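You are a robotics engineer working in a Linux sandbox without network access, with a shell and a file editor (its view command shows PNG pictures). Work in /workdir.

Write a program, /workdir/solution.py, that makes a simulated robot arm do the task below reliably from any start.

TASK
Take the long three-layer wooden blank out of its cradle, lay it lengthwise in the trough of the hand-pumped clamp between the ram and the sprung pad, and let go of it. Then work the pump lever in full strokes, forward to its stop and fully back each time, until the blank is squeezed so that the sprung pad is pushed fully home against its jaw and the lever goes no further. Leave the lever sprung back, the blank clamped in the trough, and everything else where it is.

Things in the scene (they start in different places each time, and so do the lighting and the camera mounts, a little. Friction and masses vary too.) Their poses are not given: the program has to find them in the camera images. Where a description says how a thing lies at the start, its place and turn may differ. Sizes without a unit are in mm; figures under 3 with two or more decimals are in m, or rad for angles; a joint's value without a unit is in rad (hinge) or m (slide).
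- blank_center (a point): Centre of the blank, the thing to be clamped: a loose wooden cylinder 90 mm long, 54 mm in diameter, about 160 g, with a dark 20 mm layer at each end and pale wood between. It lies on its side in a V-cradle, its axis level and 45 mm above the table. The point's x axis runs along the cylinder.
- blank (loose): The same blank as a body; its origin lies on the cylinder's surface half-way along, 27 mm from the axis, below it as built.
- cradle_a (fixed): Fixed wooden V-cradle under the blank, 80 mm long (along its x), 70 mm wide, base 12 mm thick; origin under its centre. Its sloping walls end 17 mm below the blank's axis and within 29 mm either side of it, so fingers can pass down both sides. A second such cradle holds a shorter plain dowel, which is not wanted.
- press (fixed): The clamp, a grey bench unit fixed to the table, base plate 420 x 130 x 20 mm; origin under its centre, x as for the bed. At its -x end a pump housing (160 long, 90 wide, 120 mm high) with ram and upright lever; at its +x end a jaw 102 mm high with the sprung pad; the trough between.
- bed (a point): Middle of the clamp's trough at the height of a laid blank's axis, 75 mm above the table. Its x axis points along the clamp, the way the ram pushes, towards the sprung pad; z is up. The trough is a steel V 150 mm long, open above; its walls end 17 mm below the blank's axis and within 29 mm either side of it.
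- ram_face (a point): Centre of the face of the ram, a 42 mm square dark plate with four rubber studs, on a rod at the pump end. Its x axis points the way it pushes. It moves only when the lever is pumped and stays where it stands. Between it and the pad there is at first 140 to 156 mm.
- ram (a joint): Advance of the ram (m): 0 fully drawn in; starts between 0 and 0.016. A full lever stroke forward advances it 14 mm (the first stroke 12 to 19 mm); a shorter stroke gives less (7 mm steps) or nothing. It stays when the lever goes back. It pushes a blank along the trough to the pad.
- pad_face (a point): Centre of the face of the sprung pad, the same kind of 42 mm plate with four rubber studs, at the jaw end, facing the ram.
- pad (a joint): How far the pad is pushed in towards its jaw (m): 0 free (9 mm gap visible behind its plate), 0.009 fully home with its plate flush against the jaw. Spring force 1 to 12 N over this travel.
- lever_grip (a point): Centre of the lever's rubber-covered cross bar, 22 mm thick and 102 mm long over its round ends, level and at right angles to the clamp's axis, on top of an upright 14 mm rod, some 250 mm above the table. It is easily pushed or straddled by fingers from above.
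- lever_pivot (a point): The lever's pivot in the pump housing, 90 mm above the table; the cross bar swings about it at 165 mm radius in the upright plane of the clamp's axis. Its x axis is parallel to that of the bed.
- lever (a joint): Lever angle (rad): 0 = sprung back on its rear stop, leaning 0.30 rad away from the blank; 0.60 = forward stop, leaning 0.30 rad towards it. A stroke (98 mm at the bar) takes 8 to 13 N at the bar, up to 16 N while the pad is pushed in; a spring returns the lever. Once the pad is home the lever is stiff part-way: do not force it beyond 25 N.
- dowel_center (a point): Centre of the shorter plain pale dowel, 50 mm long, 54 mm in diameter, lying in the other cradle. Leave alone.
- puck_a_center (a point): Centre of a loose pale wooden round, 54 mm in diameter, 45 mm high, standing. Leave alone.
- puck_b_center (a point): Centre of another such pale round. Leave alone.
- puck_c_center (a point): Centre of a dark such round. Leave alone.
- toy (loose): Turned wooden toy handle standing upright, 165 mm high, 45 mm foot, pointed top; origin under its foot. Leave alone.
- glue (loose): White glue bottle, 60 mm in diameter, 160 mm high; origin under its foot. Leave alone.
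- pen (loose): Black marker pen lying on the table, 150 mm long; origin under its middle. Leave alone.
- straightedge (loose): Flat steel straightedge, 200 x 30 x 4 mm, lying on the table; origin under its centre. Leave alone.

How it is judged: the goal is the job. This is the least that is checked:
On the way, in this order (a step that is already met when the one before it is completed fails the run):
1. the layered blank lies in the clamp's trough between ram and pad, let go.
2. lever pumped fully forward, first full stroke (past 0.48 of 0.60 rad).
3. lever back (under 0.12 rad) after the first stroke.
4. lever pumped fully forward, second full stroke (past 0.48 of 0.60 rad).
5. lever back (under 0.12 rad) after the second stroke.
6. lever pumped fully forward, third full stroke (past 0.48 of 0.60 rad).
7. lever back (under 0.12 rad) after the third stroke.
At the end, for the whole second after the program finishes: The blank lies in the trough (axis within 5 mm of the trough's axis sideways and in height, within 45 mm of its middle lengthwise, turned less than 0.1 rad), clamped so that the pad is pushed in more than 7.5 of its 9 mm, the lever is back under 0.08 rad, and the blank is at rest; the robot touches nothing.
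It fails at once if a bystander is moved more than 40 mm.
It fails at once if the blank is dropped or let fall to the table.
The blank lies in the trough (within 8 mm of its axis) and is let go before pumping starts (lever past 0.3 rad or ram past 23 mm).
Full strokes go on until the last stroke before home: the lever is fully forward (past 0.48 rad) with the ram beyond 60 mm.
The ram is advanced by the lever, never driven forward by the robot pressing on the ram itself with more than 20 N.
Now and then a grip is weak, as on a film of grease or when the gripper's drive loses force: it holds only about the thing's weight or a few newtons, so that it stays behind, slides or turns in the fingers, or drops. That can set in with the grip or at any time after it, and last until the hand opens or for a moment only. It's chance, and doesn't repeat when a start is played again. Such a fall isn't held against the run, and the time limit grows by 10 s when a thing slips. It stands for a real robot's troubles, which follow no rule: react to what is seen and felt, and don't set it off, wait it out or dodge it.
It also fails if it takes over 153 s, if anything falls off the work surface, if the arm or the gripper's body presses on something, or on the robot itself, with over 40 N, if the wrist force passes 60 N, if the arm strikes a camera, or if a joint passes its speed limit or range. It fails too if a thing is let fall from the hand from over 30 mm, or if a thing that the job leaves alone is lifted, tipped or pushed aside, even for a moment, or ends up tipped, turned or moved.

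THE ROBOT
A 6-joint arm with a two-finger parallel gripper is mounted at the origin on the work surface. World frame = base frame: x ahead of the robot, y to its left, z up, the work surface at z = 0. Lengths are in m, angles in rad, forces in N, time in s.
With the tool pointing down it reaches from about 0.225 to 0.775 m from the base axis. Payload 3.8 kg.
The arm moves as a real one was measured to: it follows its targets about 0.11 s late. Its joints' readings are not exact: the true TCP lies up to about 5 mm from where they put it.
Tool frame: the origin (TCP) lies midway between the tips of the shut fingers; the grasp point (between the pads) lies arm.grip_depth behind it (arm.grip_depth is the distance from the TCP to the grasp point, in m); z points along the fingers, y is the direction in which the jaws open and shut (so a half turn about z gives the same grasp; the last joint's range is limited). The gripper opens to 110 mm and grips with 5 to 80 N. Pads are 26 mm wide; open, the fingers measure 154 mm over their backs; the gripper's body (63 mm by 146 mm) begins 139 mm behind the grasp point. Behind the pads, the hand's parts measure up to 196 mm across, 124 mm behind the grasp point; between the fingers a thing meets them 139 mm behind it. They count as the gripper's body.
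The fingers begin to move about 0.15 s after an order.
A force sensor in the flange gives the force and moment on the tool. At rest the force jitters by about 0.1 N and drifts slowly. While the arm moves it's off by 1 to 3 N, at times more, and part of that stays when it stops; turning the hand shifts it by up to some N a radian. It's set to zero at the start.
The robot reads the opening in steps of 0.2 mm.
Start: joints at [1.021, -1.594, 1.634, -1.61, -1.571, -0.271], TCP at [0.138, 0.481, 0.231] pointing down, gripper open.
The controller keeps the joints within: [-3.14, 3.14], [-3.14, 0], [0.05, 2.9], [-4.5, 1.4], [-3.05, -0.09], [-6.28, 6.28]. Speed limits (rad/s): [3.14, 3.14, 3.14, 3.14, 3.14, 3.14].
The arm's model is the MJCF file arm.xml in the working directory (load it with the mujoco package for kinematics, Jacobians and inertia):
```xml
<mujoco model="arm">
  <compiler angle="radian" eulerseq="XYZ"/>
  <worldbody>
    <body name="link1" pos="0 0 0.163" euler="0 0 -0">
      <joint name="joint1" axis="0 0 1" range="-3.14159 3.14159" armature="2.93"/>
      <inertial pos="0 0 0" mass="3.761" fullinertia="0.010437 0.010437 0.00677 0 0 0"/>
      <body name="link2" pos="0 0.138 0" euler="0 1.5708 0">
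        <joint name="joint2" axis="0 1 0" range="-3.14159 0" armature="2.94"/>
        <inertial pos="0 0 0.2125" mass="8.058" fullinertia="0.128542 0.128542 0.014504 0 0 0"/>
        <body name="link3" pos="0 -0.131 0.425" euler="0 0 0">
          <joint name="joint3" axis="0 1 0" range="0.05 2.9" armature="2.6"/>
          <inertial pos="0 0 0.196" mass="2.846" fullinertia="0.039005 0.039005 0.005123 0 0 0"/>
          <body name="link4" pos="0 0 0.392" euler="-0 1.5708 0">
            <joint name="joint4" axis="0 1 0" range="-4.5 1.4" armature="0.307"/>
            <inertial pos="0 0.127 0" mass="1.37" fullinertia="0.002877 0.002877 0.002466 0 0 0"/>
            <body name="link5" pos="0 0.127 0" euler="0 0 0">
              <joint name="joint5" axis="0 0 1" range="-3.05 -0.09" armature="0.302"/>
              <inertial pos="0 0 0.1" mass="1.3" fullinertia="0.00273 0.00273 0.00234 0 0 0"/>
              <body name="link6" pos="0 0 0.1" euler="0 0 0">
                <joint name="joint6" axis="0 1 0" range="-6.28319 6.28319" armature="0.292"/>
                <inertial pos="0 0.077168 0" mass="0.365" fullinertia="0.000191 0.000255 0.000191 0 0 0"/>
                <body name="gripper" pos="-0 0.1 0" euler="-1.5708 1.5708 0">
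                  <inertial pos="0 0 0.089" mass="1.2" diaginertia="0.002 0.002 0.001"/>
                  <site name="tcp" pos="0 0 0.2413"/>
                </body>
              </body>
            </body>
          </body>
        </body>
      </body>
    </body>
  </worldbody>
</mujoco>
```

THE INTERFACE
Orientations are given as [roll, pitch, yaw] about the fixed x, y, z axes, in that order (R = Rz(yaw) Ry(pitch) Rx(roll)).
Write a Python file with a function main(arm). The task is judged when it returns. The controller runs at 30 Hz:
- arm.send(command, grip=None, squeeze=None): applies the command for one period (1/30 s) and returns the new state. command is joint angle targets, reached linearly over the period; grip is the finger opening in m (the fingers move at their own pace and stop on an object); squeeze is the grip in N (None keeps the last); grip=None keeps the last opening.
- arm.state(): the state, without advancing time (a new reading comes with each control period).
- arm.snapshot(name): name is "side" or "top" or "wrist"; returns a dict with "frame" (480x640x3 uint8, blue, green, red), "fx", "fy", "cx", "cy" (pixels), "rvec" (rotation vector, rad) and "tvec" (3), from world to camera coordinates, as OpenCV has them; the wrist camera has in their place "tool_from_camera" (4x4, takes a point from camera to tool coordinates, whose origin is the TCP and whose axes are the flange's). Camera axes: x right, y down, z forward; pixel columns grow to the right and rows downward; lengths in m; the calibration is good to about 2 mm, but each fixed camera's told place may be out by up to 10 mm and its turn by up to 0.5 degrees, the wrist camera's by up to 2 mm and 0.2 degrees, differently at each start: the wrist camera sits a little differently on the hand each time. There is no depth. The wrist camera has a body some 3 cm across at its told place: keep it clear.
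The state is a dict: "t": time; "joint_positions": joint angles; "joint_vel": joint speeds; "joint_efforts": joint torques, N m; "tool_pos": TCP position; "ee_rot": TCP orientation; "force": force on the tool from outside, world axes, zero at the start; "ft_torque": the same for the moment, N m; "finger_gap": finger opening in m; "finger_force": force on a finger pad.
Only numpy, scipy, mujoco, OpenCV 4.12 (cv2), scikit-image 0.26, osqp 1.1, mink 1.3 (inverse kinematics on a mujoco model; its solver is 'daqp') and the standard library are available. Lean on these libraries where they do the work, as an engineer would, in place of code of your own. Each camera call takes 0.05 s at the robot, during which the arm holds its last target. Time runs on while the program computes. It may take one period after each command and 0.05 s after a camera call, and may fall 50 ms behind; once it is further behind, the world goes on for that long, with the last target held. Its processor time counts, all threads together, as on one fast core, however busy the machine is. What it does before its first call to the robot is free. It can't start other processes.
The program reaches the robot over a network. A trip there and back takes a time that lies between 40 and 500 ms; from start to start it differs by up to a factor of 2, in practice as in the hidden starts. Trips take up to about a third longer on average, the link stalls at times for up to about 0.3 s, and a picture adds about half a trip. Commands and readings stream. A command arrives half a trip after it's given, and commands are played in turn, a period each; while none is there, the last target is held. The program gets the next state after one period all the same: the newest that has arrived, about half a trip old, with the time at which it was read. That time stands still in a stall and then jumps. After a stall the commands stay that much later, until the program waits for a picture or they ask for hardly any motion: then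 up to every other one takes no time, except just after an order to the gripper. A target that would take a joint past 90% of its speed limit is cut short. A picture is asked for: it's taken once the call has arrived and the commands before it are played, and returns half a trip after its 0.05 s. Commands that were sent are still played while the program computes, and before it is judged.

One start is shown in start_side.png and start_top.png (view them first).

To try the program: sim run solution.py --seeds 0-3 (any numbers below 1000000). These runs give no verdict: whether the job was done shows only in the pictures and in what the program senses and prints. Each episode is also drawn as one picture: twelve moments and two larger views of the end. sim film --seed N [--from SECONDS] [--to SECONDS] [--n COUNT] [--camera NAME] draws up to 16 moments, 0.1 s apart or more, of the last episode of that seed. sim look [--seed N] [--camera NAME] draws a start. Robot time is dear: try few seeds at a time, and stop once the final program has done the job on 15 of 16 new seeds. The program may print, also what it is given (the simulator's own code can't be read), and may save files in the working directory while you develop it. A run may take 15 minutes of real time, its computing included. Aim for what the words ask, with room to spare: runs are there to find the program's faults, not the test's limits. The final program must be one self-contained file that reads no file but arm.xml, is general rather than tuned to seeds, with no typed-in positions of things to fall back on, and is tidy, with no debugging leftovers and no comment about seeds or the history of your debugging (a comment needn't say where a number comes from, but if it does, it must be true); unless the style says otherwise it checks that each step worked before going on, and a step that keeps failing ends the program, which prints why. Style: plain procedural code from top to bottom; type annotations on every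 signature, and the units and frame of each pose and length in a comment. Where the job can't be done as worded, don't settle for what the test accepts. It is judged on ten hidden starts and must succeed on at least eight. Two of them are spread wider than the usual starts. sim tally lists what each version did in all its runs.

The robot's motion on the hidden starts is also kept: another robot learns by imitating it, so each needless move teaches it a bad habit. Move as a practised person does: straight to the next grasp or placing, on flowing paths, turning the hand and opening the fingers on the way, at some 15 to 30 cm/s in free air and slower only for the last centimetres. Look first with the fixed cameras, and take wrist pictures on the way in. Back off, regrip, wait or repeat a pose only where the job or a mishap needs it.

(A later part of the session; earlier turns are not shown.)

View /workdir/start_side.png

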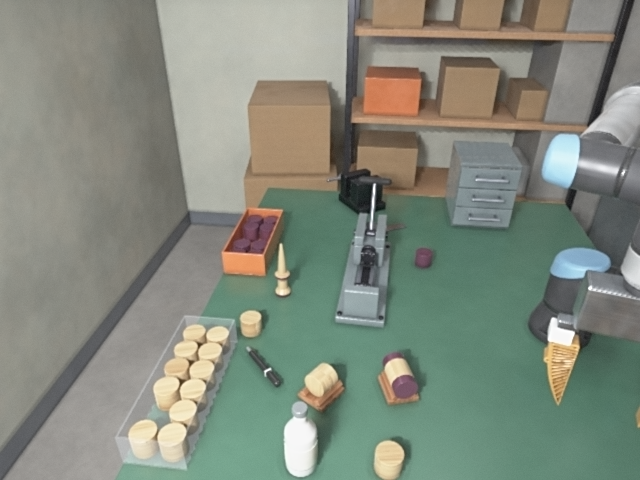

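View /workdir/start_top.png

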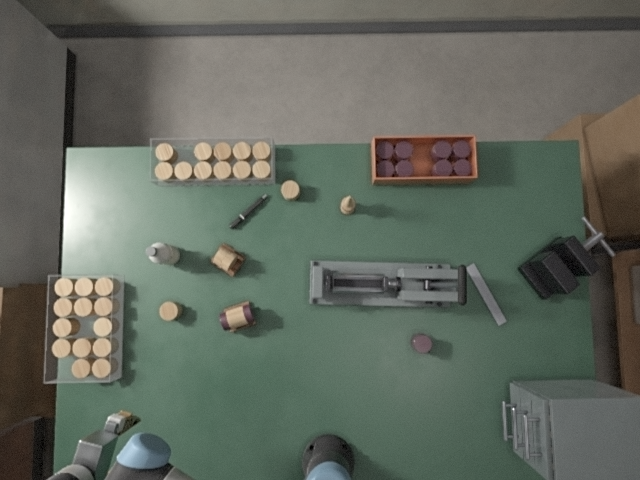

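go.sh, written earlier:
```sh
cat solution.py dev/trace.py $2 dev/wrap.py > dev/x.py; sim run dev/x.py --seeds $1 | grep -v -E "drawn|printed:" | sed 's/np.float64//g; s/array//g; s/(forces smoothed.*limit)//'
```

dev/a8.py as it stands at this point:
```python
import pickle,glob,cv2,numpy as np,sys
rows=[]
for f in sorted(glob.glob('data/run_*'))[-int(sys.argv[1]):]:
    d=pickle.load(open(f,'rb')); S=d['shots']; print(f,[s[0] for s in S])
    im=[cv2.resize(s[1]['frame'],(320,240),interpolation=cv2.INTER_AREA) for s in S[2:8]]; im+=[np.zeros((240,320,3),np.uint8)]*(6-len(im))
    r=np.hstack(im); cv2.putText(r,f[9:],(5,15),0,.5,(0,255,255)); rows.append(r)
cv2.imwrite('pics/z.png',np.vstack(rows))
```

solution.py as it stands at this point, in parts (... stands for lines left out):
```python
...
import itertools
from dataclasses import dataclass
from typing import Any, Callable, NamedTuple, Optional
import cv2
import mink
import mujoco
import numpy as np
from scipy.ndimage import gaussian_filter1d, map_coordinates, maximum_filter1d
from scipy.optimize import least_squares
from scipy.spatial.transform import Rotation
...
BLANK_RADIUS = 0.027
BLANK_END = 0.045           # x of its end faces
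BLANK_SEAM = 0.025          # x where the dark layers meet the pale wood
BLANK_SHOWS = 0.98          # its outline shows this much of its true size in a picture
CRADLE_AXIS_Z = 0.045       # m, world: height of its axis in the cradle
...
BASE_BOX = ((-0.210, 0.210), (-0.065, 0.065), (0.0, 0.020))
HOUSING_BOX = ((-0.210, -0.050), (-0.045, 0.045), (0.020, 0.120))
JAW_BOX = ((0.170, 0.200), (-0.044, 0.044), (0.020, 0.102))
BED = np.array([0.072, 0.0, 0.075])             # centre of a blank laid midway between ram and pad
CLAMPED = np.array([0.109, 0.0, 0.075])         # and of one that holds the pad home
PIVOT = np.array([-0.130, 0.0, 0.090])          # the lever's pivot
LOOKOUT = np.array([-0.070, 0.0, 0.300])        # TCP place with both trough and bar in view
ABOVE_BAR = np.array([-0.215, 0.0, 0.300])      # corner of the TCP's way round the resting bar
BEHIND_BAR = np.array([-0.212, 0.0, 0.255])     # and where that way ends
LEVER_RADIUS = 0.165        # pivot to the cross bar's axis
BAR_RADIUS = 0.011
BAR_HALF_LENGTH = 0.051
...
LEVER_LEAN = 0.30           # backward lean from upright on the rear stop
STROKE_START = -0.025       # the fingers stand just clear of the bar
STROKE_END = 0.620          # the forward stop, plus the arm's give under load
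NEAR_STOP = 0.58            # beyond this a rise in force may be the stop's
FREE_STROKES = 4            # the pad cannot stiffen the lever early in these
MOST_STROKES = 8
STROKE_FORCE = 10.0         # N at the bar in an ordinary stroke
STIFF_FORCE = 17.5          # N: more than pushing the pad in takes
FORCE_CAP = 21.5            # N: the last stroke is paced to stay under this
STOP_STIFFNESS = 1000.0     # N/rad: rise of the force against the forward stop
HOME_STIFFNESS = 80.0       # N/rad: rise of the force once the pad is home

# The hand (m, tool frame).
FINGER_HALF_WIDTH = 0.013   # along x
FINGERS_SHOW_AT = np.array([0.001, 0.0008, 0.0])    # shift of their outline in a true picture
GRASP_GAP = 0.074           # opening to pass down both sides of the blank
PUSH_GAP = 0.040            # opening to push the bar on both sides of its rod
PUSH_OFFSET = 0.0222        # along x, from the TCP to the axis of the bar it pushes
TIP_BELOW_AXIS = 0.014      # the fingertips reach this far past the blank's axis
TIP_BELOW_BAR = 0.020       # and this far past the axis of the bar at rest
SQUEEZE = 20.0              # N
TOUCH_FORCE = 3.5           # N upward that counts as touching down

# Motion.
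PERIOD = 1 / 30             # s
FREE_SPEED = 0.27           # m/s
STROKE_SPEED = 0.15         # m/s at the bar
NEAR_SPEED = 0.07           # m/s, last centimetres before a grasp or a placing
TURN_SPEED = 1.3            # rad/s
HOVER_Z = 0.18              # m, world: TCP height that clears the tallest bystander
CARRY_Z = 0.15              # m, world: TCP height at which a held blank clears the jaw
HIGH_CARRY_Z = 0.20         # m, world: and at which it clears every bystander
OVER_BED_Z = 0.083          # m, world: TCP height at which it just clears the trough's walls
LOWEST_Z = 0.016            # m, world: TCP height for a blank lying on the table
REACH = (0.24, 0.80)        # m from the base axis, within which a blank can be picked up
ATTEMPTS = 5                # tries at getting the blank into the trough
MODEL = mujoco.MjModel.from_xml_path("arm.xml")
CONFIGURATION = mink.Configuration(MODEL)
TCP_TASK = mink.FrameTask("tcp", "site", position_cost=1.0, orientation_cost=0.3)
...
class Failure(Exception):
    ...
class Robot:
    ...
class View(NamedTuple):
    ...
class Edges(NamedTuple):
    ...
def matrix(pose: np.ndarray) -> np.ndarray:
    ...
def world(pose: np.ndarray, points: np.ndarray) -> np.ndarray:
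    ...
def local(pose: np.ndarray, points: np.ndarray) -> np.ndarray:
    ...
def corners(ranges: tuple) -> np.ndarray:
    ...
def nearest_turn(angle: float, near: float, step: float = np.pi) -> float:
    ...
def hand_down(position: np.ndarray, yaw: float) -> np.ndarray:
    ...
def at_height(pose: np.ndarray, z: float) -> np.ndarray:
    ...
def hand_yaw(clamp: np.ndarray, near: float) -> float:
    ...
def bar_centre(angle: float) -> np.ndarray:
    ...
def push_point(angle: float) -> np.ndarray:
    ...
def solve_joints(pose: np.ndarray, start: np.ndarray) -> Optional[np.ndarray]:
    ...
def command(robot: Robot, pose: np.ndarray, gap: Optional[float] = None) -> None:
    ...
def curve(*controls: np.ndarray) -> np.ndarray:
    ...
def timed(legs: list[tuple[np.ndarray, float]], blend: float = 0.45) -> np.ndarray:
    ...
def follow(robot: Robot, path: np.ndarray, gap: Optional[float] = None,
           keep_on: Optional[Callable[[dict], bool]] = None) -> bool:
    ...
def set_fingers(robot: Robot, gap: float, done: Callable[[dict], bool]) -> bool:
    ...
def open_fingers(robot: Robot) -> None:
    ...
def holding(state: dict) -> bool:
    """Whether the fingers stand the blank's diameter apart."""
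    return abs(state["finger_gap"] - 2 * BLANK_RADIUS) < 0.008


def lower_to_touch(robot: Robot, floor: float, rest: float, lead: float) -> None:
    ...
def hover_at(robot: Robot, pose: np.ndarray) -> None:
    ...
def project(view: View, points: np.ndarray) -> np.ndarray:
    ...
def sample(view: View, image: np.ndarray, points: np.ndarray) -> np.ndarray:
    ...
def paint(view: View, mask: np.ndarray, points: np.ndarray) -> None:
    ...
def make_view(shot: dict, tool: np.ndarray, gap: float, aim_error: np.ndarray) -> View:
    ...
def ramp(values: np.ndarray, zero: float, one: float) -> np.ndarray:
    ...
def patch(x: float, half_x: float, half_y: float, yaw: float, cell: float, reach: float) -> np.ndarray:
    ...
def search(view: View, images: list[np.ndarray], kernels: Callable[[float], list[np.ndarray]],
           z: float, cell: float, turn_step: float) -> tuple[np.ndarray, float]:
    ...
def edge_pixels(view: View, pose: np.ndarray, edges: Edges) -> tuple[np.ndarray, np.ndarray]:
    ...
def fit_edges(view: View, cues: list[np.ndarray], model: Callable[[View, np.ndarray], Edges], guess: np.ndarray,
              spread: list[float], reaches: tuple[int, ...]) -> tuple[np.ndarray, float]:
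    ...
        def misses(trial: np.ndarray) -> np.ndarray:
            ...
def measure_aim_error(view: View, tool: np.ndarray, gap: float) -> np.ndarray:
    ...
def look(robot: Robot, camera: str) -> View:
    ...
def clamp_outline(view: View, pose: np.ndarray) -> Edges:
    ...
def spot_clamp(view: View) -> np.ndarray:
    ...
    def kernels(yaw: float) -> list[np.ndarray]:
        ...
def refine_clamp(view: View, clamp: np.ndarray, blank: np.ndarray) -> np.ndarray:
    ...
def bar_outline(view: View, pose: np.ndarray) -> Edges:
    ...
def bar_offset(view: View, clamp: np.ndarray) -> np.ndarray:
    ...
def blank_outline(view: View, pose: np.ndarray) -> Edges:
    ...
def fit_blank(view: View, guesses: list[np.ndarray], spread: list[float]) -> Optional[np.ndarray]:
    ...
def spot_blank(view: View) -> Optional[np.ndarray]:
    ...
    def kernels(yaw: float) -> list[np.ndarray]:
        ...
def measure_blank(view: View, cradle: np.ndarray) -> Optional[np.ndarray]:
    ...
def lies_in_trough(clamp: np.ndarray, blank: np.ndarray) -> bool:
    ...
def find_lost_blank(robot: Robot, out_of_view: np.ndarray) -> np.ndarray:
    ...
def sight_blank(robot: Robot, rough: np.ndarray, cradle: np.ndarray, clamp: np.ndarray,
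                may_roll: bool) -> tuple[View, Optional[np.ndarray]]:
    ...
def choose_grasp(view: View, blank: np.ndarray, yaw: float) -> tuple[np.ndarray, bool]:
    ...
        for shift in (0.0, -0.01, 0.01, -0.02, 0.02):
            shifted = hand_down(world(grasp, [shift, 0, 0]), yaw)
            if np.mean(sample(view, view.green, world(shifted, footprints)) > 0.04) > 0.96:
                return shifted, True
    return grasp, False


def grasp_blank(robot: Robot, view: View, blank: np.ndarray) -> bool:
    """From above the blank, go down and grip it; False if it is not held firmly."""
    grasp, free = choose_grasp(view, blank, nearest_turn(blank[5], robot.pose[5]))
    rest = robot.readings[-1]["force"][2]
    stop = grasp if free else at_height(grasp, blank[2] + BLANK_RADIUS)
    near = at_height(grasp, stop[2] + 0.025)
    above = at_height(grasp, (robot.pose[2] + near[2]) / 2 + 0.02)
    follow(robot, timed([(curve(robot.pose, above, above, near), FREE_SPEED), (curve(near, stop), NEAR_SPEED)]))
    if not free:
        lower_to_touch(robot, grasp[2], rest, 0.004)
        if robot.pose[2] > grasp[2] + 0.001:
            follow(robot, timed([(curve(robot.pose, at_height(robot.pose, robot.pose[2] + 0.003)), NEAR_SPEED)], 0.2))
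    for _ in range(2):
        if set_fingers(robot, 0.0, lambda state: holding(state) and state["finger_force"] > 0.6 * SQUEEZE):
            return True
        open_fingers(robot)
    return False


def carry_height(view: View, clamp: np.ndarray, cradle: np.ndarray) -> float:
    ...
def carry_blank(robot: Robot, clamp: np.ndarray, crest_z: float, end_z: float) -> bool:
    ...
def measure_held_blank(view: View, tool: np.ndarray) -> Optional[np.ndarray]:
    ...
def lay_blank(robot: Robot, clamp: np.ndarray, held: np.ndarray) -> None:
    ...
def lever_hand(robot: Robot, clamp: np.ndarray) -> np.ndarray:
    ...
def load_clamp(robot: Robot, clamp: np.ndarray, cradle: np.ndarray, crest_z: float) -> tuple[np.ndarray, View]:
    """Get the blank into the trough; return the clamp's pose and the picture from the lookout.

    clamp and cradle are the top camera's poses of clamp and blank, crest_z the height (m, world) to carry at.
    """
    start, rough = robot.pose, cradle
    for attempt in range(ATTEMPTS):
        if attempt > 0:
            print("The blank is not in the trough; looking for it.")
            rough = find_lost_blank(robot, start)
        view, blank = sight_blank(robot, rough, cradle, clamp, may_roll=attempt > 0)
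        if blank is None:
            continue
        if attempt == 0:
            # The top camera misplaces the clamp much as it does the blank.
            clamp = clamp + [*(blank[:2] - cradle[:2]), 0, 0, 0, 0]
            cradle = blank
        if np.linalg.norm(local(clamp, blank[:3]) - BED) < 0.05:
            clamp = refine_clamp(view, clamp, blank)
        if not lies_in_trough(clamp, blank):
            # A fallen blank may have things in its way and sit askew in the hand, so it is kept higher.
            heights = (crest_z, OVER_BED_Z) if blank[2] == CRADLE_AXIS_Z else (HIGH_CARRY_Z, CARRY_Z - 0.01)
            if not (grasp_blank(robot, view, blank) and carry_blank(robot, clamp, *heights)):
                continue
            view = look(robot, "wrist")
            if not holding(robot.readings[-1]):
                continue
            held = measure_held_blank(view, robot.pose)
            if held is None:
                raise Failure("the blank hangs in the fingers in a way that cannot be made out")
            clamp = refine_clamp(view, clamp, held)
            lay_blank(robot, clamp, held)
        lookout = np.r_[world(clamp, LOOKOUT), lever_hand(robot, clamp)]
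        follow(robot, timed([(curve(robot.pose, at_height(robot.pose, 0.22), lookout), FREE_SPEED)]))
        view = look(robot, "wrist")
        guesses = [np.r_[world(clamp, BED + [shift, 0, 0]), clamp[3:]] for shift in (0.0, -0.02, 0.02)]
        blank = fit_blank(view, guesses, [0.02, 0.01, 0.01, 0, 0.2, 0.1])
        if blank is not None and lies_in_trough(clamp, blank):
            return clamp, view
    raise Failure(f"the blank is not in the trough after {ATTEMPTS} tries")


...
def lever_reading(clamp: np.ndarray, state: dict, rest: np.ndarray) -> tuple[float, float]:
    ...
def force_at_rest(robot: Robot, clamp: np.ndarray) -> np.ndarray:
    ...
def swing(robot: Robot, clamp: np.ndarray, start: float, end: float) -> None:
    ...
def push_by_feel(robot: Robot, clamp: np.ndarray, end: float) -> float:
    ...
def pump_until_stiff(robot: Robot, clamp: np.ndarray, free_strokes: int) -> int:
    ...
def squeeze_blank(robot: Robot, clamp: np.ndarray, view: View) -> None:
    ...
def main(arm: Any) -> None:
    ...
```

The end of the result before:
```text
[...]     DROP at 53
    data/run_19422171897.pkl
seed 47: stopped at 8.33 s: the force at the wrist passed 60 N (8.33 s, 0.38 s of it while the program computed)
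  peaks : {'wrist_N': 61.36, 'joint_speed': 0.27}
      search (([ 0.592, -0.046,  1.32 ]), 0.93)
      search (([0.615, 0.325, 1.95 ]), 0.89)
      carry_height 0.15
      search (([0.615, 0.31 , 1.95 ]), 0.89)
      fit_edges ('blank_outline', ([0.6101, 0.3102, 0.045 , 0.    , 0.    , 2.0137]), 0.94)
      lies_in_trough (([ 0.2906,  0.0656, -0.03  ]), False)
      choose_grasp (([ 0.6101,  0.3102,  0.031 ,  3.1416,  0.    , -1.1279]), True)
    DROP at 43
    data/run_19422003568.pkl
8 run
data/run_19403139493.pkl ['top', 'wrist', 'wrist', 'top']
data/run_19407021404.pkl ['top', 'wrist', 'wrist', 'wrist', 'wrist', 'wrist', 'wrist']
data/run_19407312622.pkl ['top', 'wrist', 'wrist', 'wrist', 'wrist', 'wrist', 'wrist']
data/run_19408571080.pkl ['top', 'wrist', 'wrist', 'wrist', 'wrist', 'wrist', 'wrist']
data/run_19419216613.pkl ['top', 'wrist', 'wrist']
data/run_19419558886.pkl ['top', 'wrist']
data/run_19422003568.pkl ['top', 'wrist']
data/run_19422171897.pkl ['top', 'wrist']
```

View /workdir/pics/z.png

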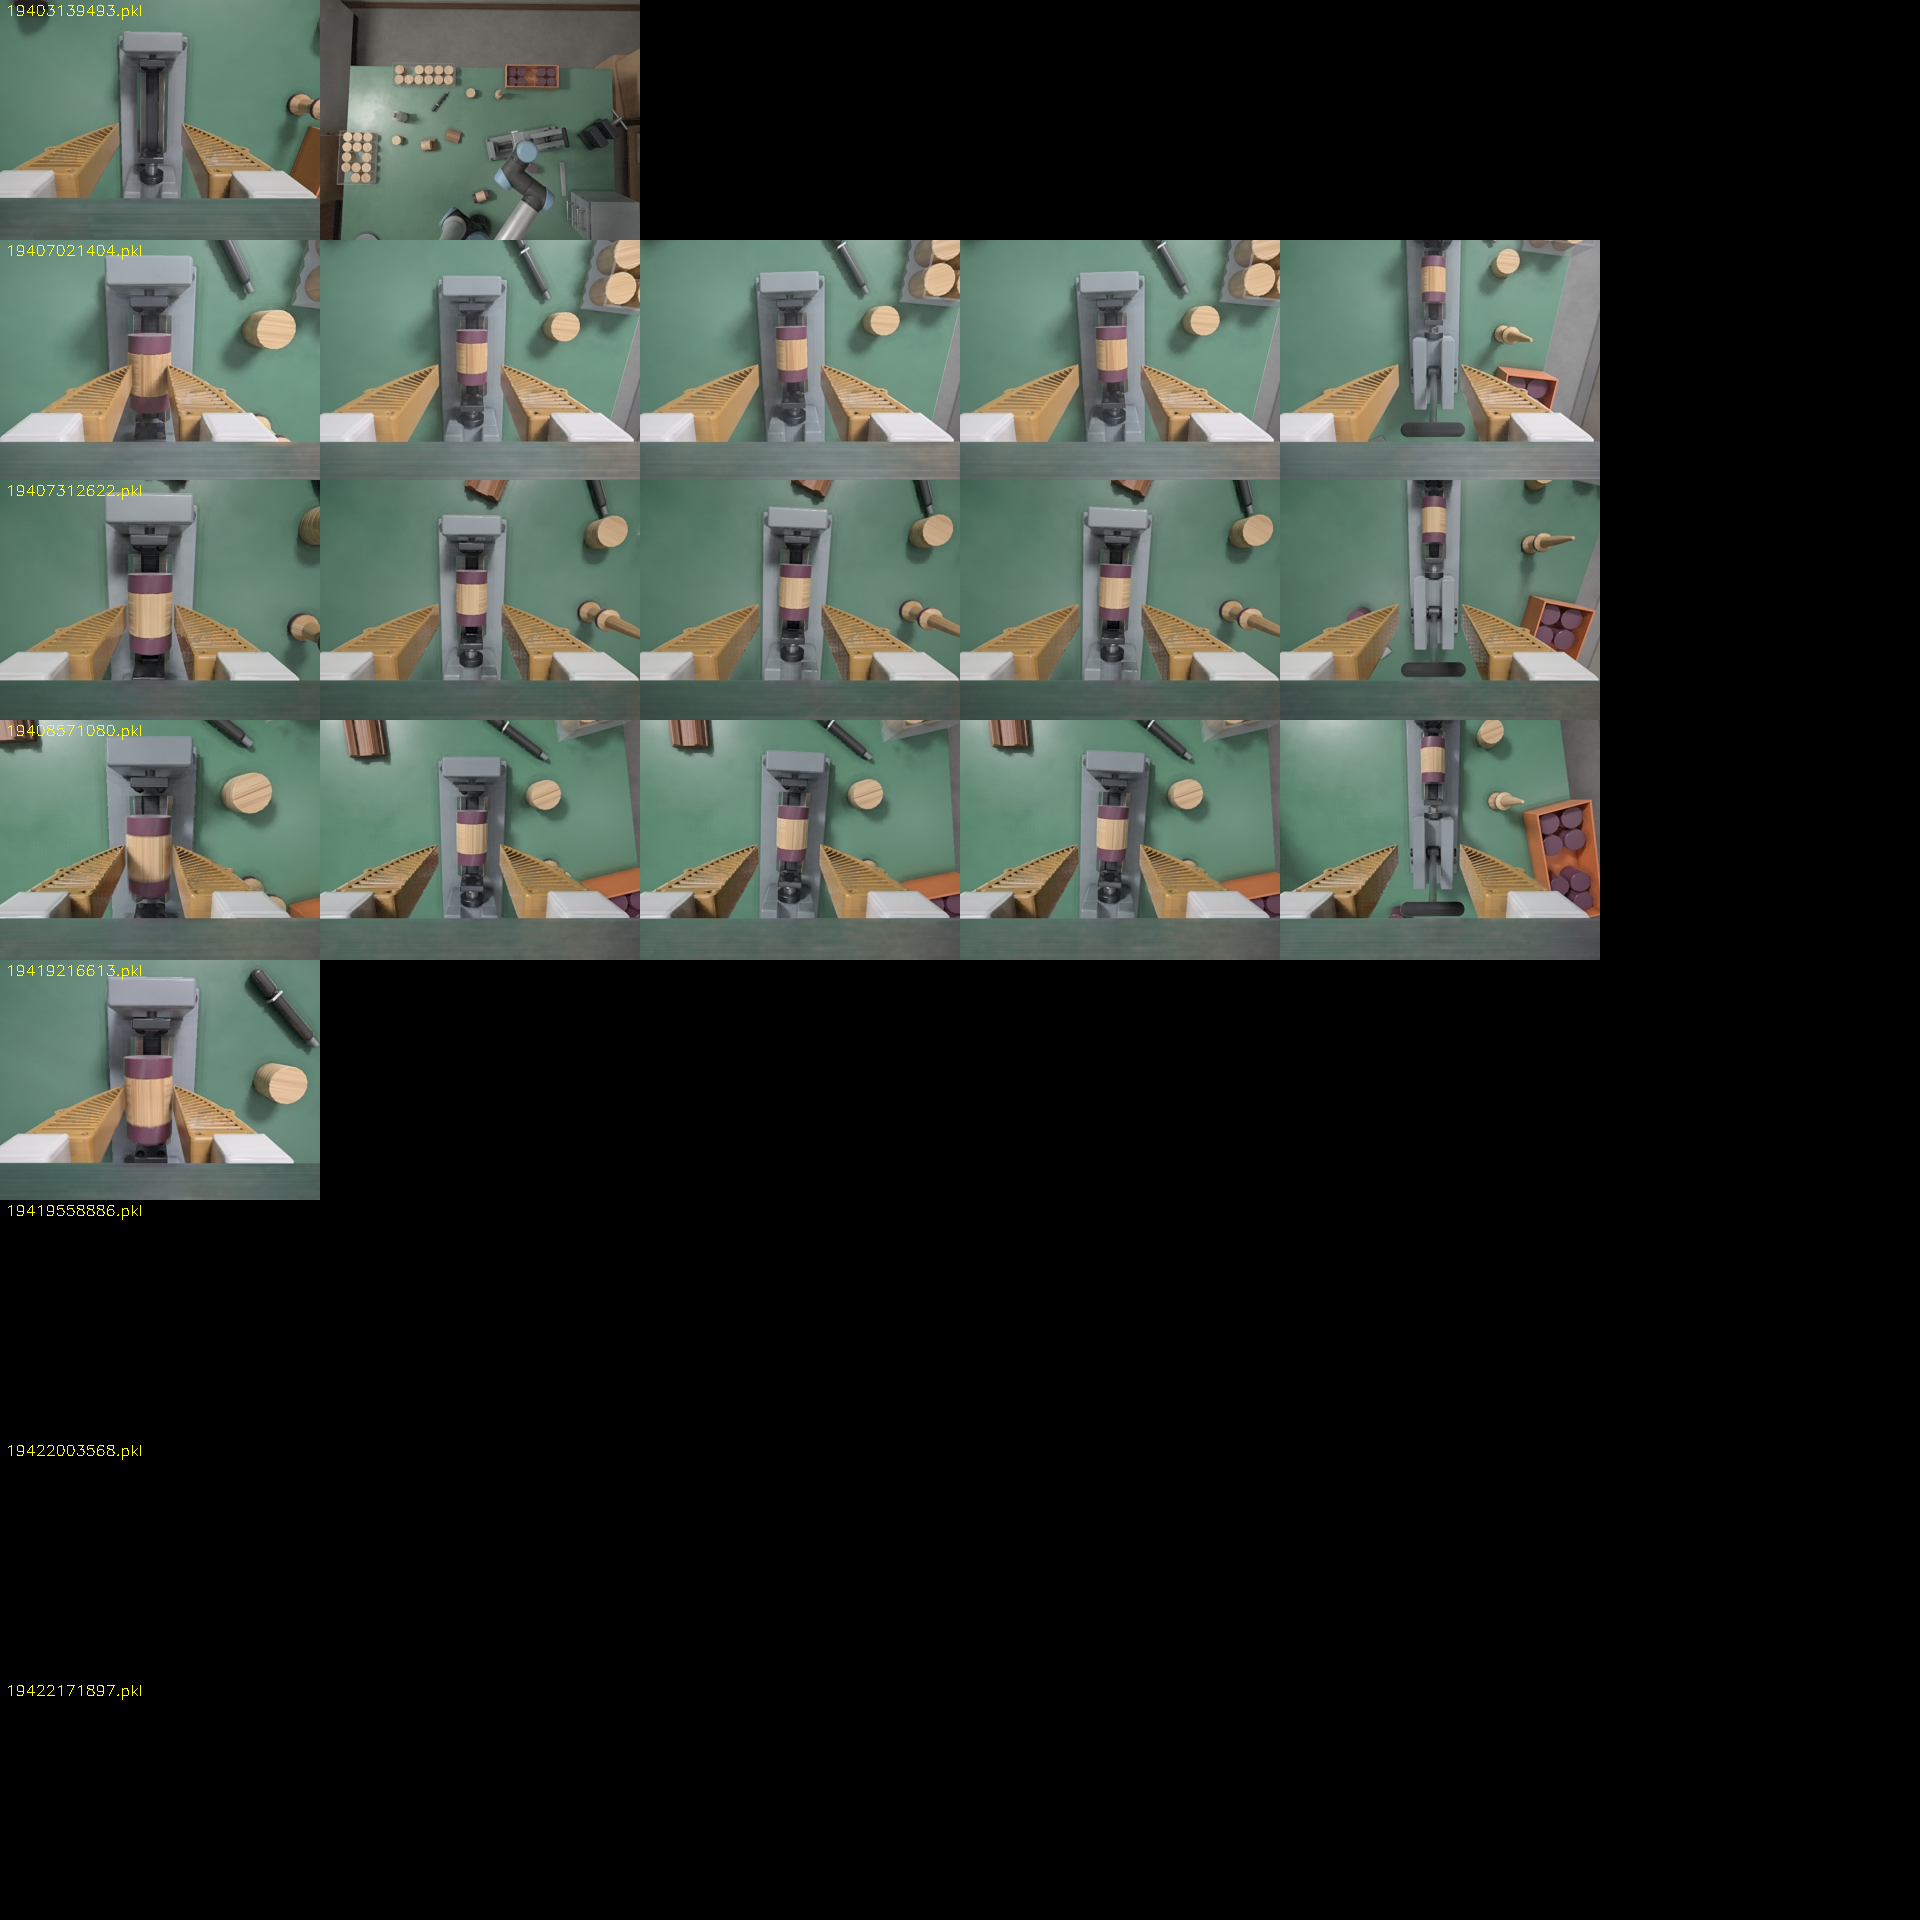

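```bash
cd /workdir; mv data/run_* data/drop2; python - <<'E'
s=open('solution.py').read()
def rep(a,b):
    global s
    assert s.count(a)==1,a
    s=s.replace(a,b)
rep('''PUSH_GAP = 0.040 ''','''HOLD_GAP = 0.048            # ordered for the grip: should the blank slip out, the fingers still straddle it
PUSH_GAP = 0.040 ''')
rep("SQUEEZE = 20.0","SQUEEZE = 12.0")
rep('''    """Whether the fingers stand the blank's diameter apart."""
    return abs(state["finger_gap"] - 2 * BLANK_RADIUS) < 0.008''','''    """Whether the blank keeps the fingers from shutting as far as ordered."""
    return HOLD_GAP + 0.001 < state["finger_gap"] < 2 * BLANK_RADIUS + 0.006''')
rep("set_fingers(robot, 0.0,","set_fingers(robot, HOLD_GAP,")
open('solution.py','w').write(s)
E
sed -i 's/gap=0.0 if/gap=HOLD_GAP if/; s/gap=0.058/gap=0.055/' dev/drop.py
cat >> dev/trace.py <<'E'
_tr('grasp_blank',lambda a,r:(r,a[0].readings[-1]['finger_gap'],a[0].readings[-1]['finger_force']))
E
sh dev/go.sh 44-47 dev/drop.py | grep -v -E "aim_err|lever_hand|search"; python dev/a8.py 4
python - <<'E'
import pickle,glob,numpy as np
for f in sorted(glob.glob('data/run_*')):
    L=pickle.load(open(f,'rb'))['log']; i=next(i for i,l in enumerate(L) if l[1]==0.055)
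    print(f); print(' '.join('%.0f/%.1f/%.0f/%.0f'%(l[2]['tool_pos'][2]*1e3,l[2]['finger_gap']*1e3,l[2]['finger_force'],l[2]['force'][2]) for l in L[i+10:i+60:2]))
E
```

```text
seed 44: ran (16.64 s, 1.04 s of it while the program computed)
  peaks : {'wrist_N': 4.39, 'joint_speed': 0.27}
      carry_height 0.15
      fit_edges ('blank_outline', ([0.5796, 0.331 , 0.045 , 0.    , 0.    , 1.448 ]), 0.97)
      lies_in_trough (([ 0.2769, -0.1067, -0.03  ]), False)
      choose_grasp (([ 0.5796,  0.331 ,  0.031 ,  3.1416,  0.    , -1.6936]), True)
      grasp_blank (True, 0.052003, 11.978073134087026)
    DROP at 61
    The blank is not in the trough; looking for it.
      fit_edges ('blank_outline', ([0.5567, 0.034 , 0.078 , 0.    , 0.0203, 1.843 ]), 0.88)
      fit_edges ('blank_outline', ([0.5567, 0.034 , 0.0781, 0.    , 0.0186, 1.843 ]), 0.88)
      fit_edges ('clamp_outline', ([ 0.5761, -0.0386,  0.    ,  0.    ,  0.    ,  1.8408]), 1.0)
      lies_in_trough (([ 0.0032, -0.0006,  0.0031]), True)
      fit_edges ('blank_outline', ([ 0.5577,  0.033 ,  0.0745,  0.    , -0.0358,  1.8434]), 0.87)
      lies_in_trough (([ 0.0019, -0.0013, -0.0005]), True)
    LOADED OK
    data/run_19481628387.pkl
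seed 45: ran (51.68 s, 1.53 s of it while the program computed)
  peaks : {'wrist_N': 22.38, 'joint_speed': 0.43}
      carry_height 0.15
      fit_edges ('blank_outline', ([0.4306, 0.3012, 0.045 , 0.    , 0.    , 1.7413]), 0.96)
      lies_in_trough (([ 0.3735,  0.0016, -0.03  ]), False)
      choose_grasp (([ 0.4306,  0.3012,  0.031 ,  3.1416,  0.    , -1.4003]), True)
      grasp_blank (True, 0.052003, 12.586741912164143)
    DROP at 44
      fit_edges ('blank_outline', ([ 0.4987, -0.0647,  0.1108,  0.    , -0.0587, -1.1922]), 0.24)
      fit_edges ('blank_outline', ([ 0.4928, -0.0448,  0.122 ,  0.    ,  0.2854, -1.2397]), 0.41)
      fit_edges ('blank_outline', ([ 0.5009, -0.0851,  0.0779,  0.    ,  0.0327, -1.3511]), 0.39)
      fit_edges ('blank_outline', ([ 0.5062, -0.0706,  0.0954,  0.    , -0.6989, -1.4702]), 0.3)
      fit_edges ('blank_outline', ([ 0.4937, -0.0521,  0.1035,  0.    ,  0.0239, -1.2741]), 0.29)
      fit_edges ('blank_outline', ([ 0.4995, -0.0728,  0.0993,  0.    ,  0.0569, -1.247 ]), 0.29)
      fit_edges ('blank_outline', ([ 0.4968, -0.0368,  0.1556,  0.    ,  0.714 , -1.4278]), 0.36)
      fit_edges ('blank_outline', ([ 0.495 , -0.0512,  0.1102,  0.    ,  0.2897, -1.2973]), 0.33)
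      fit_edges ('blank_outline', ([ 0.502 , -0.0861,  0.0738,  0.    ,  0.2066, -1.3818]), 0.4)
      fit_edges ('blank_outline', ([ 0.5054, -0.0718,  0.0872,  0.    , -0.6473, -1.461 ]), 0.34)
      fit_edges ('blank_outline', ([ 0.4967, -0.0541,  0.0005,  0.    , -0.1748, -1.3798]), 0.4)
      fit_edges ('blank_outline', ([ 0.4967, -0.0762,  0.1221,  0.    , -1.1108, -1.4843]), 0.36)
      fit_edges ('blank_outline', ([ 0.4985, -0.0493,  0.1577,  0.    ,  1.025 , -1.4052]), 0.7)
      fit_edges ('blank_outline', ([ 0.4992, -0.0685,  0.0826,  0.    ,  0.4088, -1.4768]), 0.35)
      fit_edges ('blank_outline', ([ 0.5   , -0.049 ,  0.1577,  0.    ,  1.0185, -1.4977]), 0.66)
      measure_held_blank (([-0.0164,  0.0001, -0.0747]), (1.0250002777647929))
      fit_edges ('clamp_outline', ([ 0.5126, -0.1358,  0.    ,  0.    ,  0.    ,  1.7422]), 0.65)
      lower_to_touch ('t', 25.3583, 'z', (0.0461), 'floor', (0.0194), 'F', (-1.1))
      fit_edges ('blank_outline', ([ 0.4972, -0.0442, -0.0317,  0.    ,  0.0025,  1.7612]), 0.36)
      fit_edges ('blank_outline', ([ 0.5057, -0.0913,  0.0802,  0.    ,  0.1658,  1.8439]), 0.52)
      fit_edges ('blank_outline', ([ 0.4925, -0.0183, -0.0254,  0.    ,  0.0843,  1.7472]), 0.62)
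      lies_in_trough (([ 0.0473, -0.0003, -0.1004]), False)
    The blank is not in the trough; looking for it.
      fit_edges ('blank_outline', ([ 0.5101, -0.109 ,  0.0932,  0.    ,  0.6426,  1.8013]), 0.93)
      fit_edges ('blank_outline', ([ 0.5101, -0.109 ,  0.0936,  0.    ,  0.6447,  1.8026]), 0.93)
      fit_edges ('clamp_outline', ([ 0.5141, -0.137 ,  0.    ,  0.    ,  0.    ,  1.7467]), 1.0)
      lies_in_trough (([-0.0437, -0.001 ,  0.0186]), False)
      choose_grasp (([ 0.5101, -0.109 ,  0.0796,  3.1416,  0.    , -1.339 ]), False)
      lower_to_touch ('t', 39.2, 'z', (0.0796), 'floor', (0.0796), 'F', (0.7))
      grasp_blank (True, 0.052325, 12.166572743662982)
      fit_edges ('blank_outline', ([ 0.5019, -0.0646,  0.1581,  0.    , -0.3653, -1.4422]), 0.44)
      fit_edges ('blank_outline', ([ 0.5008, -0.0647,  0.1611,  0.    , -0.7169, -1.4005]), 0.86)
      measure_held_blank (([-0.0014,  0.0004, -0.0211]), (-0.7168817454525755))
      fit_edges ('clamp_outline', ([ 0.5141, -0.1362,  0.    ,  0.    ,  0.    ,  1.7482]), 1.0)
      lower_to_touch ('t', 47.1833, 'z', (0.0595), 'floor', (0.0536), 'F', (3.5))
      fit_edges ('blank_outline', ([ 0.502 , -0.0676,  0.0748,  0.    , -0.0257,  1.7496]), 0.87)
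      lies_in_trough (([-0.0024, -0.0002, -0.0002]), True)
    LOADED OK
    data/run_19523662675.pkl
seed 46: ran (17.34 s, 1.04 s of it while the program computed)
  peaks : {'wrist_N': 27.82, 'joint_speed': 0.27}
      carry_height 0.15
      fit_edges ('blank_outline', ([0.521 , 0.2778, 0.045 , 0.    , 0.    , 1.7903]), 0.88)
      lies_in_trough (([ 0.3165,  0.0814, -0.03  ]), False)
      choose_grasp (([ 0.521 ,  0.2778,  0.031 ,  3.1416,  0.    , -1.3513]), True)
      grasp_blank (True, 0.052003, 11.980271378997713)
    DROP at 59
    The blank is not in the trough; looking for it.
      fit_edges ('blank_outline', ([ 0.619 , -0.0338,  0.0754,  0.    ,  0.0193,  1.6371]), 0.88)
      fit_edges ('blank_outline', ([ 0.619 , -0.0338,  0.0754,  0.    ,  0.0197,  1.6367]), 0.88)
      fit_edges ('clamp_outline', ([ 0.6236, -0.1104,  0.    ,  0.    ,  0.    ,  1.6343]), 1.0)
      lies_in_trough (([ 0.0047, -0.0003,  0.0004]), True)
      fit_edges ('blank_outline', ([ 0.6193, -0.0347,  0.0754,  0.    , -0.0375,  1.632 ]), 0.9)
      lies_in_trough (([ 0.0038, -0.0005,  0.0004]), True)
    LOADED OK
    data/run_19483398431.pkl
seed 47: ran (21.69 s, 0.82 s of it while the program computed)
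  peaks : {'wrist_N': 10.44, 'joint_speed': 0.27}
      carry_height 0.15
      fit_edges ('blank_outline', ([0.6101, 0.3102, 0.045 , 0.    , 0.    , 2.013 ]), 0.94)
      lies_in_trough (([ 0.2906,  0.0656, -0.03  ]), False)
      choose_grasp (([ 0.6101,  0.3102,  0.031 ,  3.1416,  0.    , -1.1286]), True)
      grasp_blank (True, 0.052003, 11.998762730509043)
    DROP at 48
    The blank is not in the trough; looking for it.
      fit_edges ('blank_outline', ([0.6116, 0.3074, 0.045 , 0.    , 0.    , 2.0063]), 0.98)
      lies_in_trough (([ 0.2883,  0.0635, -0.03  ]), False)
      choose_grasp (([ 0.6116,  0.3074,  0.031 ,  3.1416,  0.    , -1.1353]), True)
      grasp_blank (True, 0.051842000000000006, 11.996839828498196)
      fit_edges ('blank_outline', ([ 0.6044,  0.0132,  0.095 ,  0.    , -0.019 , -1.804 ]), 0.76)
      measure_held_blank (([-0.0007,  0.0005, -0.012 ]), (-0.01903891669910037))
      fit_edges ('clamp_outline', ([ 0.5798, -0.0622,  0.    ,  0.    ,  0.    ,  1.3245]), 0.63)
      lower_to_touch ('t', 17.2583, 'z', (0.06), 'floor', (0.057), 'F', (3.7))
      fit_edges ('blank_outline', ([0.5985, 0.0036, 0.0771, 0.    , 0.008 , 1.3249]), 0.9)
      lies_in_trough (([-0.0036, -0.0021,  0.0021]), True)
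    LOADED OK
    data/run_19494811665.pkl
4 run
data/run_19481628387.pkl ['top', 'wrist', 'wrist', 'wrist', 'wrist', 'wrist', 'wrist']
data/run_19483398431.pkl ['top', 'wrist', 'wrist', 'wrist', 'wrist', 'wrist', 'wrist']
data/run_19494811665.pkl ['top', 'wrist', 'wrist', 'wrist', 'wrist', 'wrist']
data/run_19523662675.pkl ['top', 'wrist', 'wrist', 'wrist', 'wrist', 'wrist', 'wrist', 'wrist', 'wrist']
data/run_19481628387.pkl
83/48.1/2/2 83/48.0/2/1 83/48.0/2/2 83/48.0/2/1 83/48.0/2/2 83/48.0/2/2 83/48.0/2/2 84/48.0/2/1 84/54.9/0/-2 87/68.9/0/-2 93/72.5/0/-2 105/73.7/0/-2 120/73.9/0/-1 136/74.1/0/-1 150/74.1/0/0 180/74.1/0/-1 180/74.1/0/-1 180/74.1/0/-1 180/74.1/0/-1 180/74.1/0/-1 180/74.1/0/-1 180/74.1/0/-1 180/74.1/0/-1 180/74.1/0/-1 180/74.1/0/-0
data/run_19483398431.pkl
130/52.0/12/0 119/52.0/12/-2 111/52.0/12/-1 83/48.3/14/17 83/48.3/14/18 83/48.3/14/17 83/48.3/14/17 83/48.3/14/17 83/48.3/14/17 83/48.3/14/17 83/48.3/13/17 84/49.9/6/7 85/65.7/0/-1 90/72.0/0/-2 98/73.4/0/-2 110/73.9/0/-1 128/73.9/0/-1 144/74.1/0/1 180/74.1/0/-1 180/74.1/0/-1 180/74.1/0/-1 180/74.1/0/-1 180/74.1/0/-0 180/74.1/0/-1 180/74.1/0/-0
data/run_19494811665.pkl
180/48.0/0/-1 180/48.0/0/-0 180/48.0/0/-0 180/48.0/0/-1 180/48.0/0/-0 180/48.0/0/-1 180/48.0/0/-0 180/51.0/0/-0 180/65.5/0/-1 180/72.0/0/-1 180/73.4/0/-0 180/73.9/0/-1 180/73.9/0/-1 180/74.1/0/-1 180/74.1/0/0 180/74.1/0/-0 180/74.1/0/-0 180/74.1/0/-0 180/74.1/0/-0 180/74.1/0/-0 180/74.1/0/-0 180/74.1/0/0 180/74.1/0/-0 179/74.1/0/1 175/74.1/0/1
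data/run_19523662675.pkl
148/52.0/12/-1 148/52.0/12/-1 148/52.0/12/-1 148/53.9/0/-0 147/54.7/0/-0 146/54.9/0/-1 144/51.7/12/-1 141/51.7/12/0 135/51.7/12/0 127/51.7/12/21 117/52.0/12/21 108/52.3/12/20 97/52.3/12/20 85/52.3/12/21 85/52.3/12/21 85/52.3/12/21 85/52.3/12/22 85/52.3/12/21 85/52.3/12/22 85/52.3/12/22 85/52.3/12/22 84/52.3/12/20 84/52.3/12/16 83/52.3/12/16 81/52.3/12/17
```

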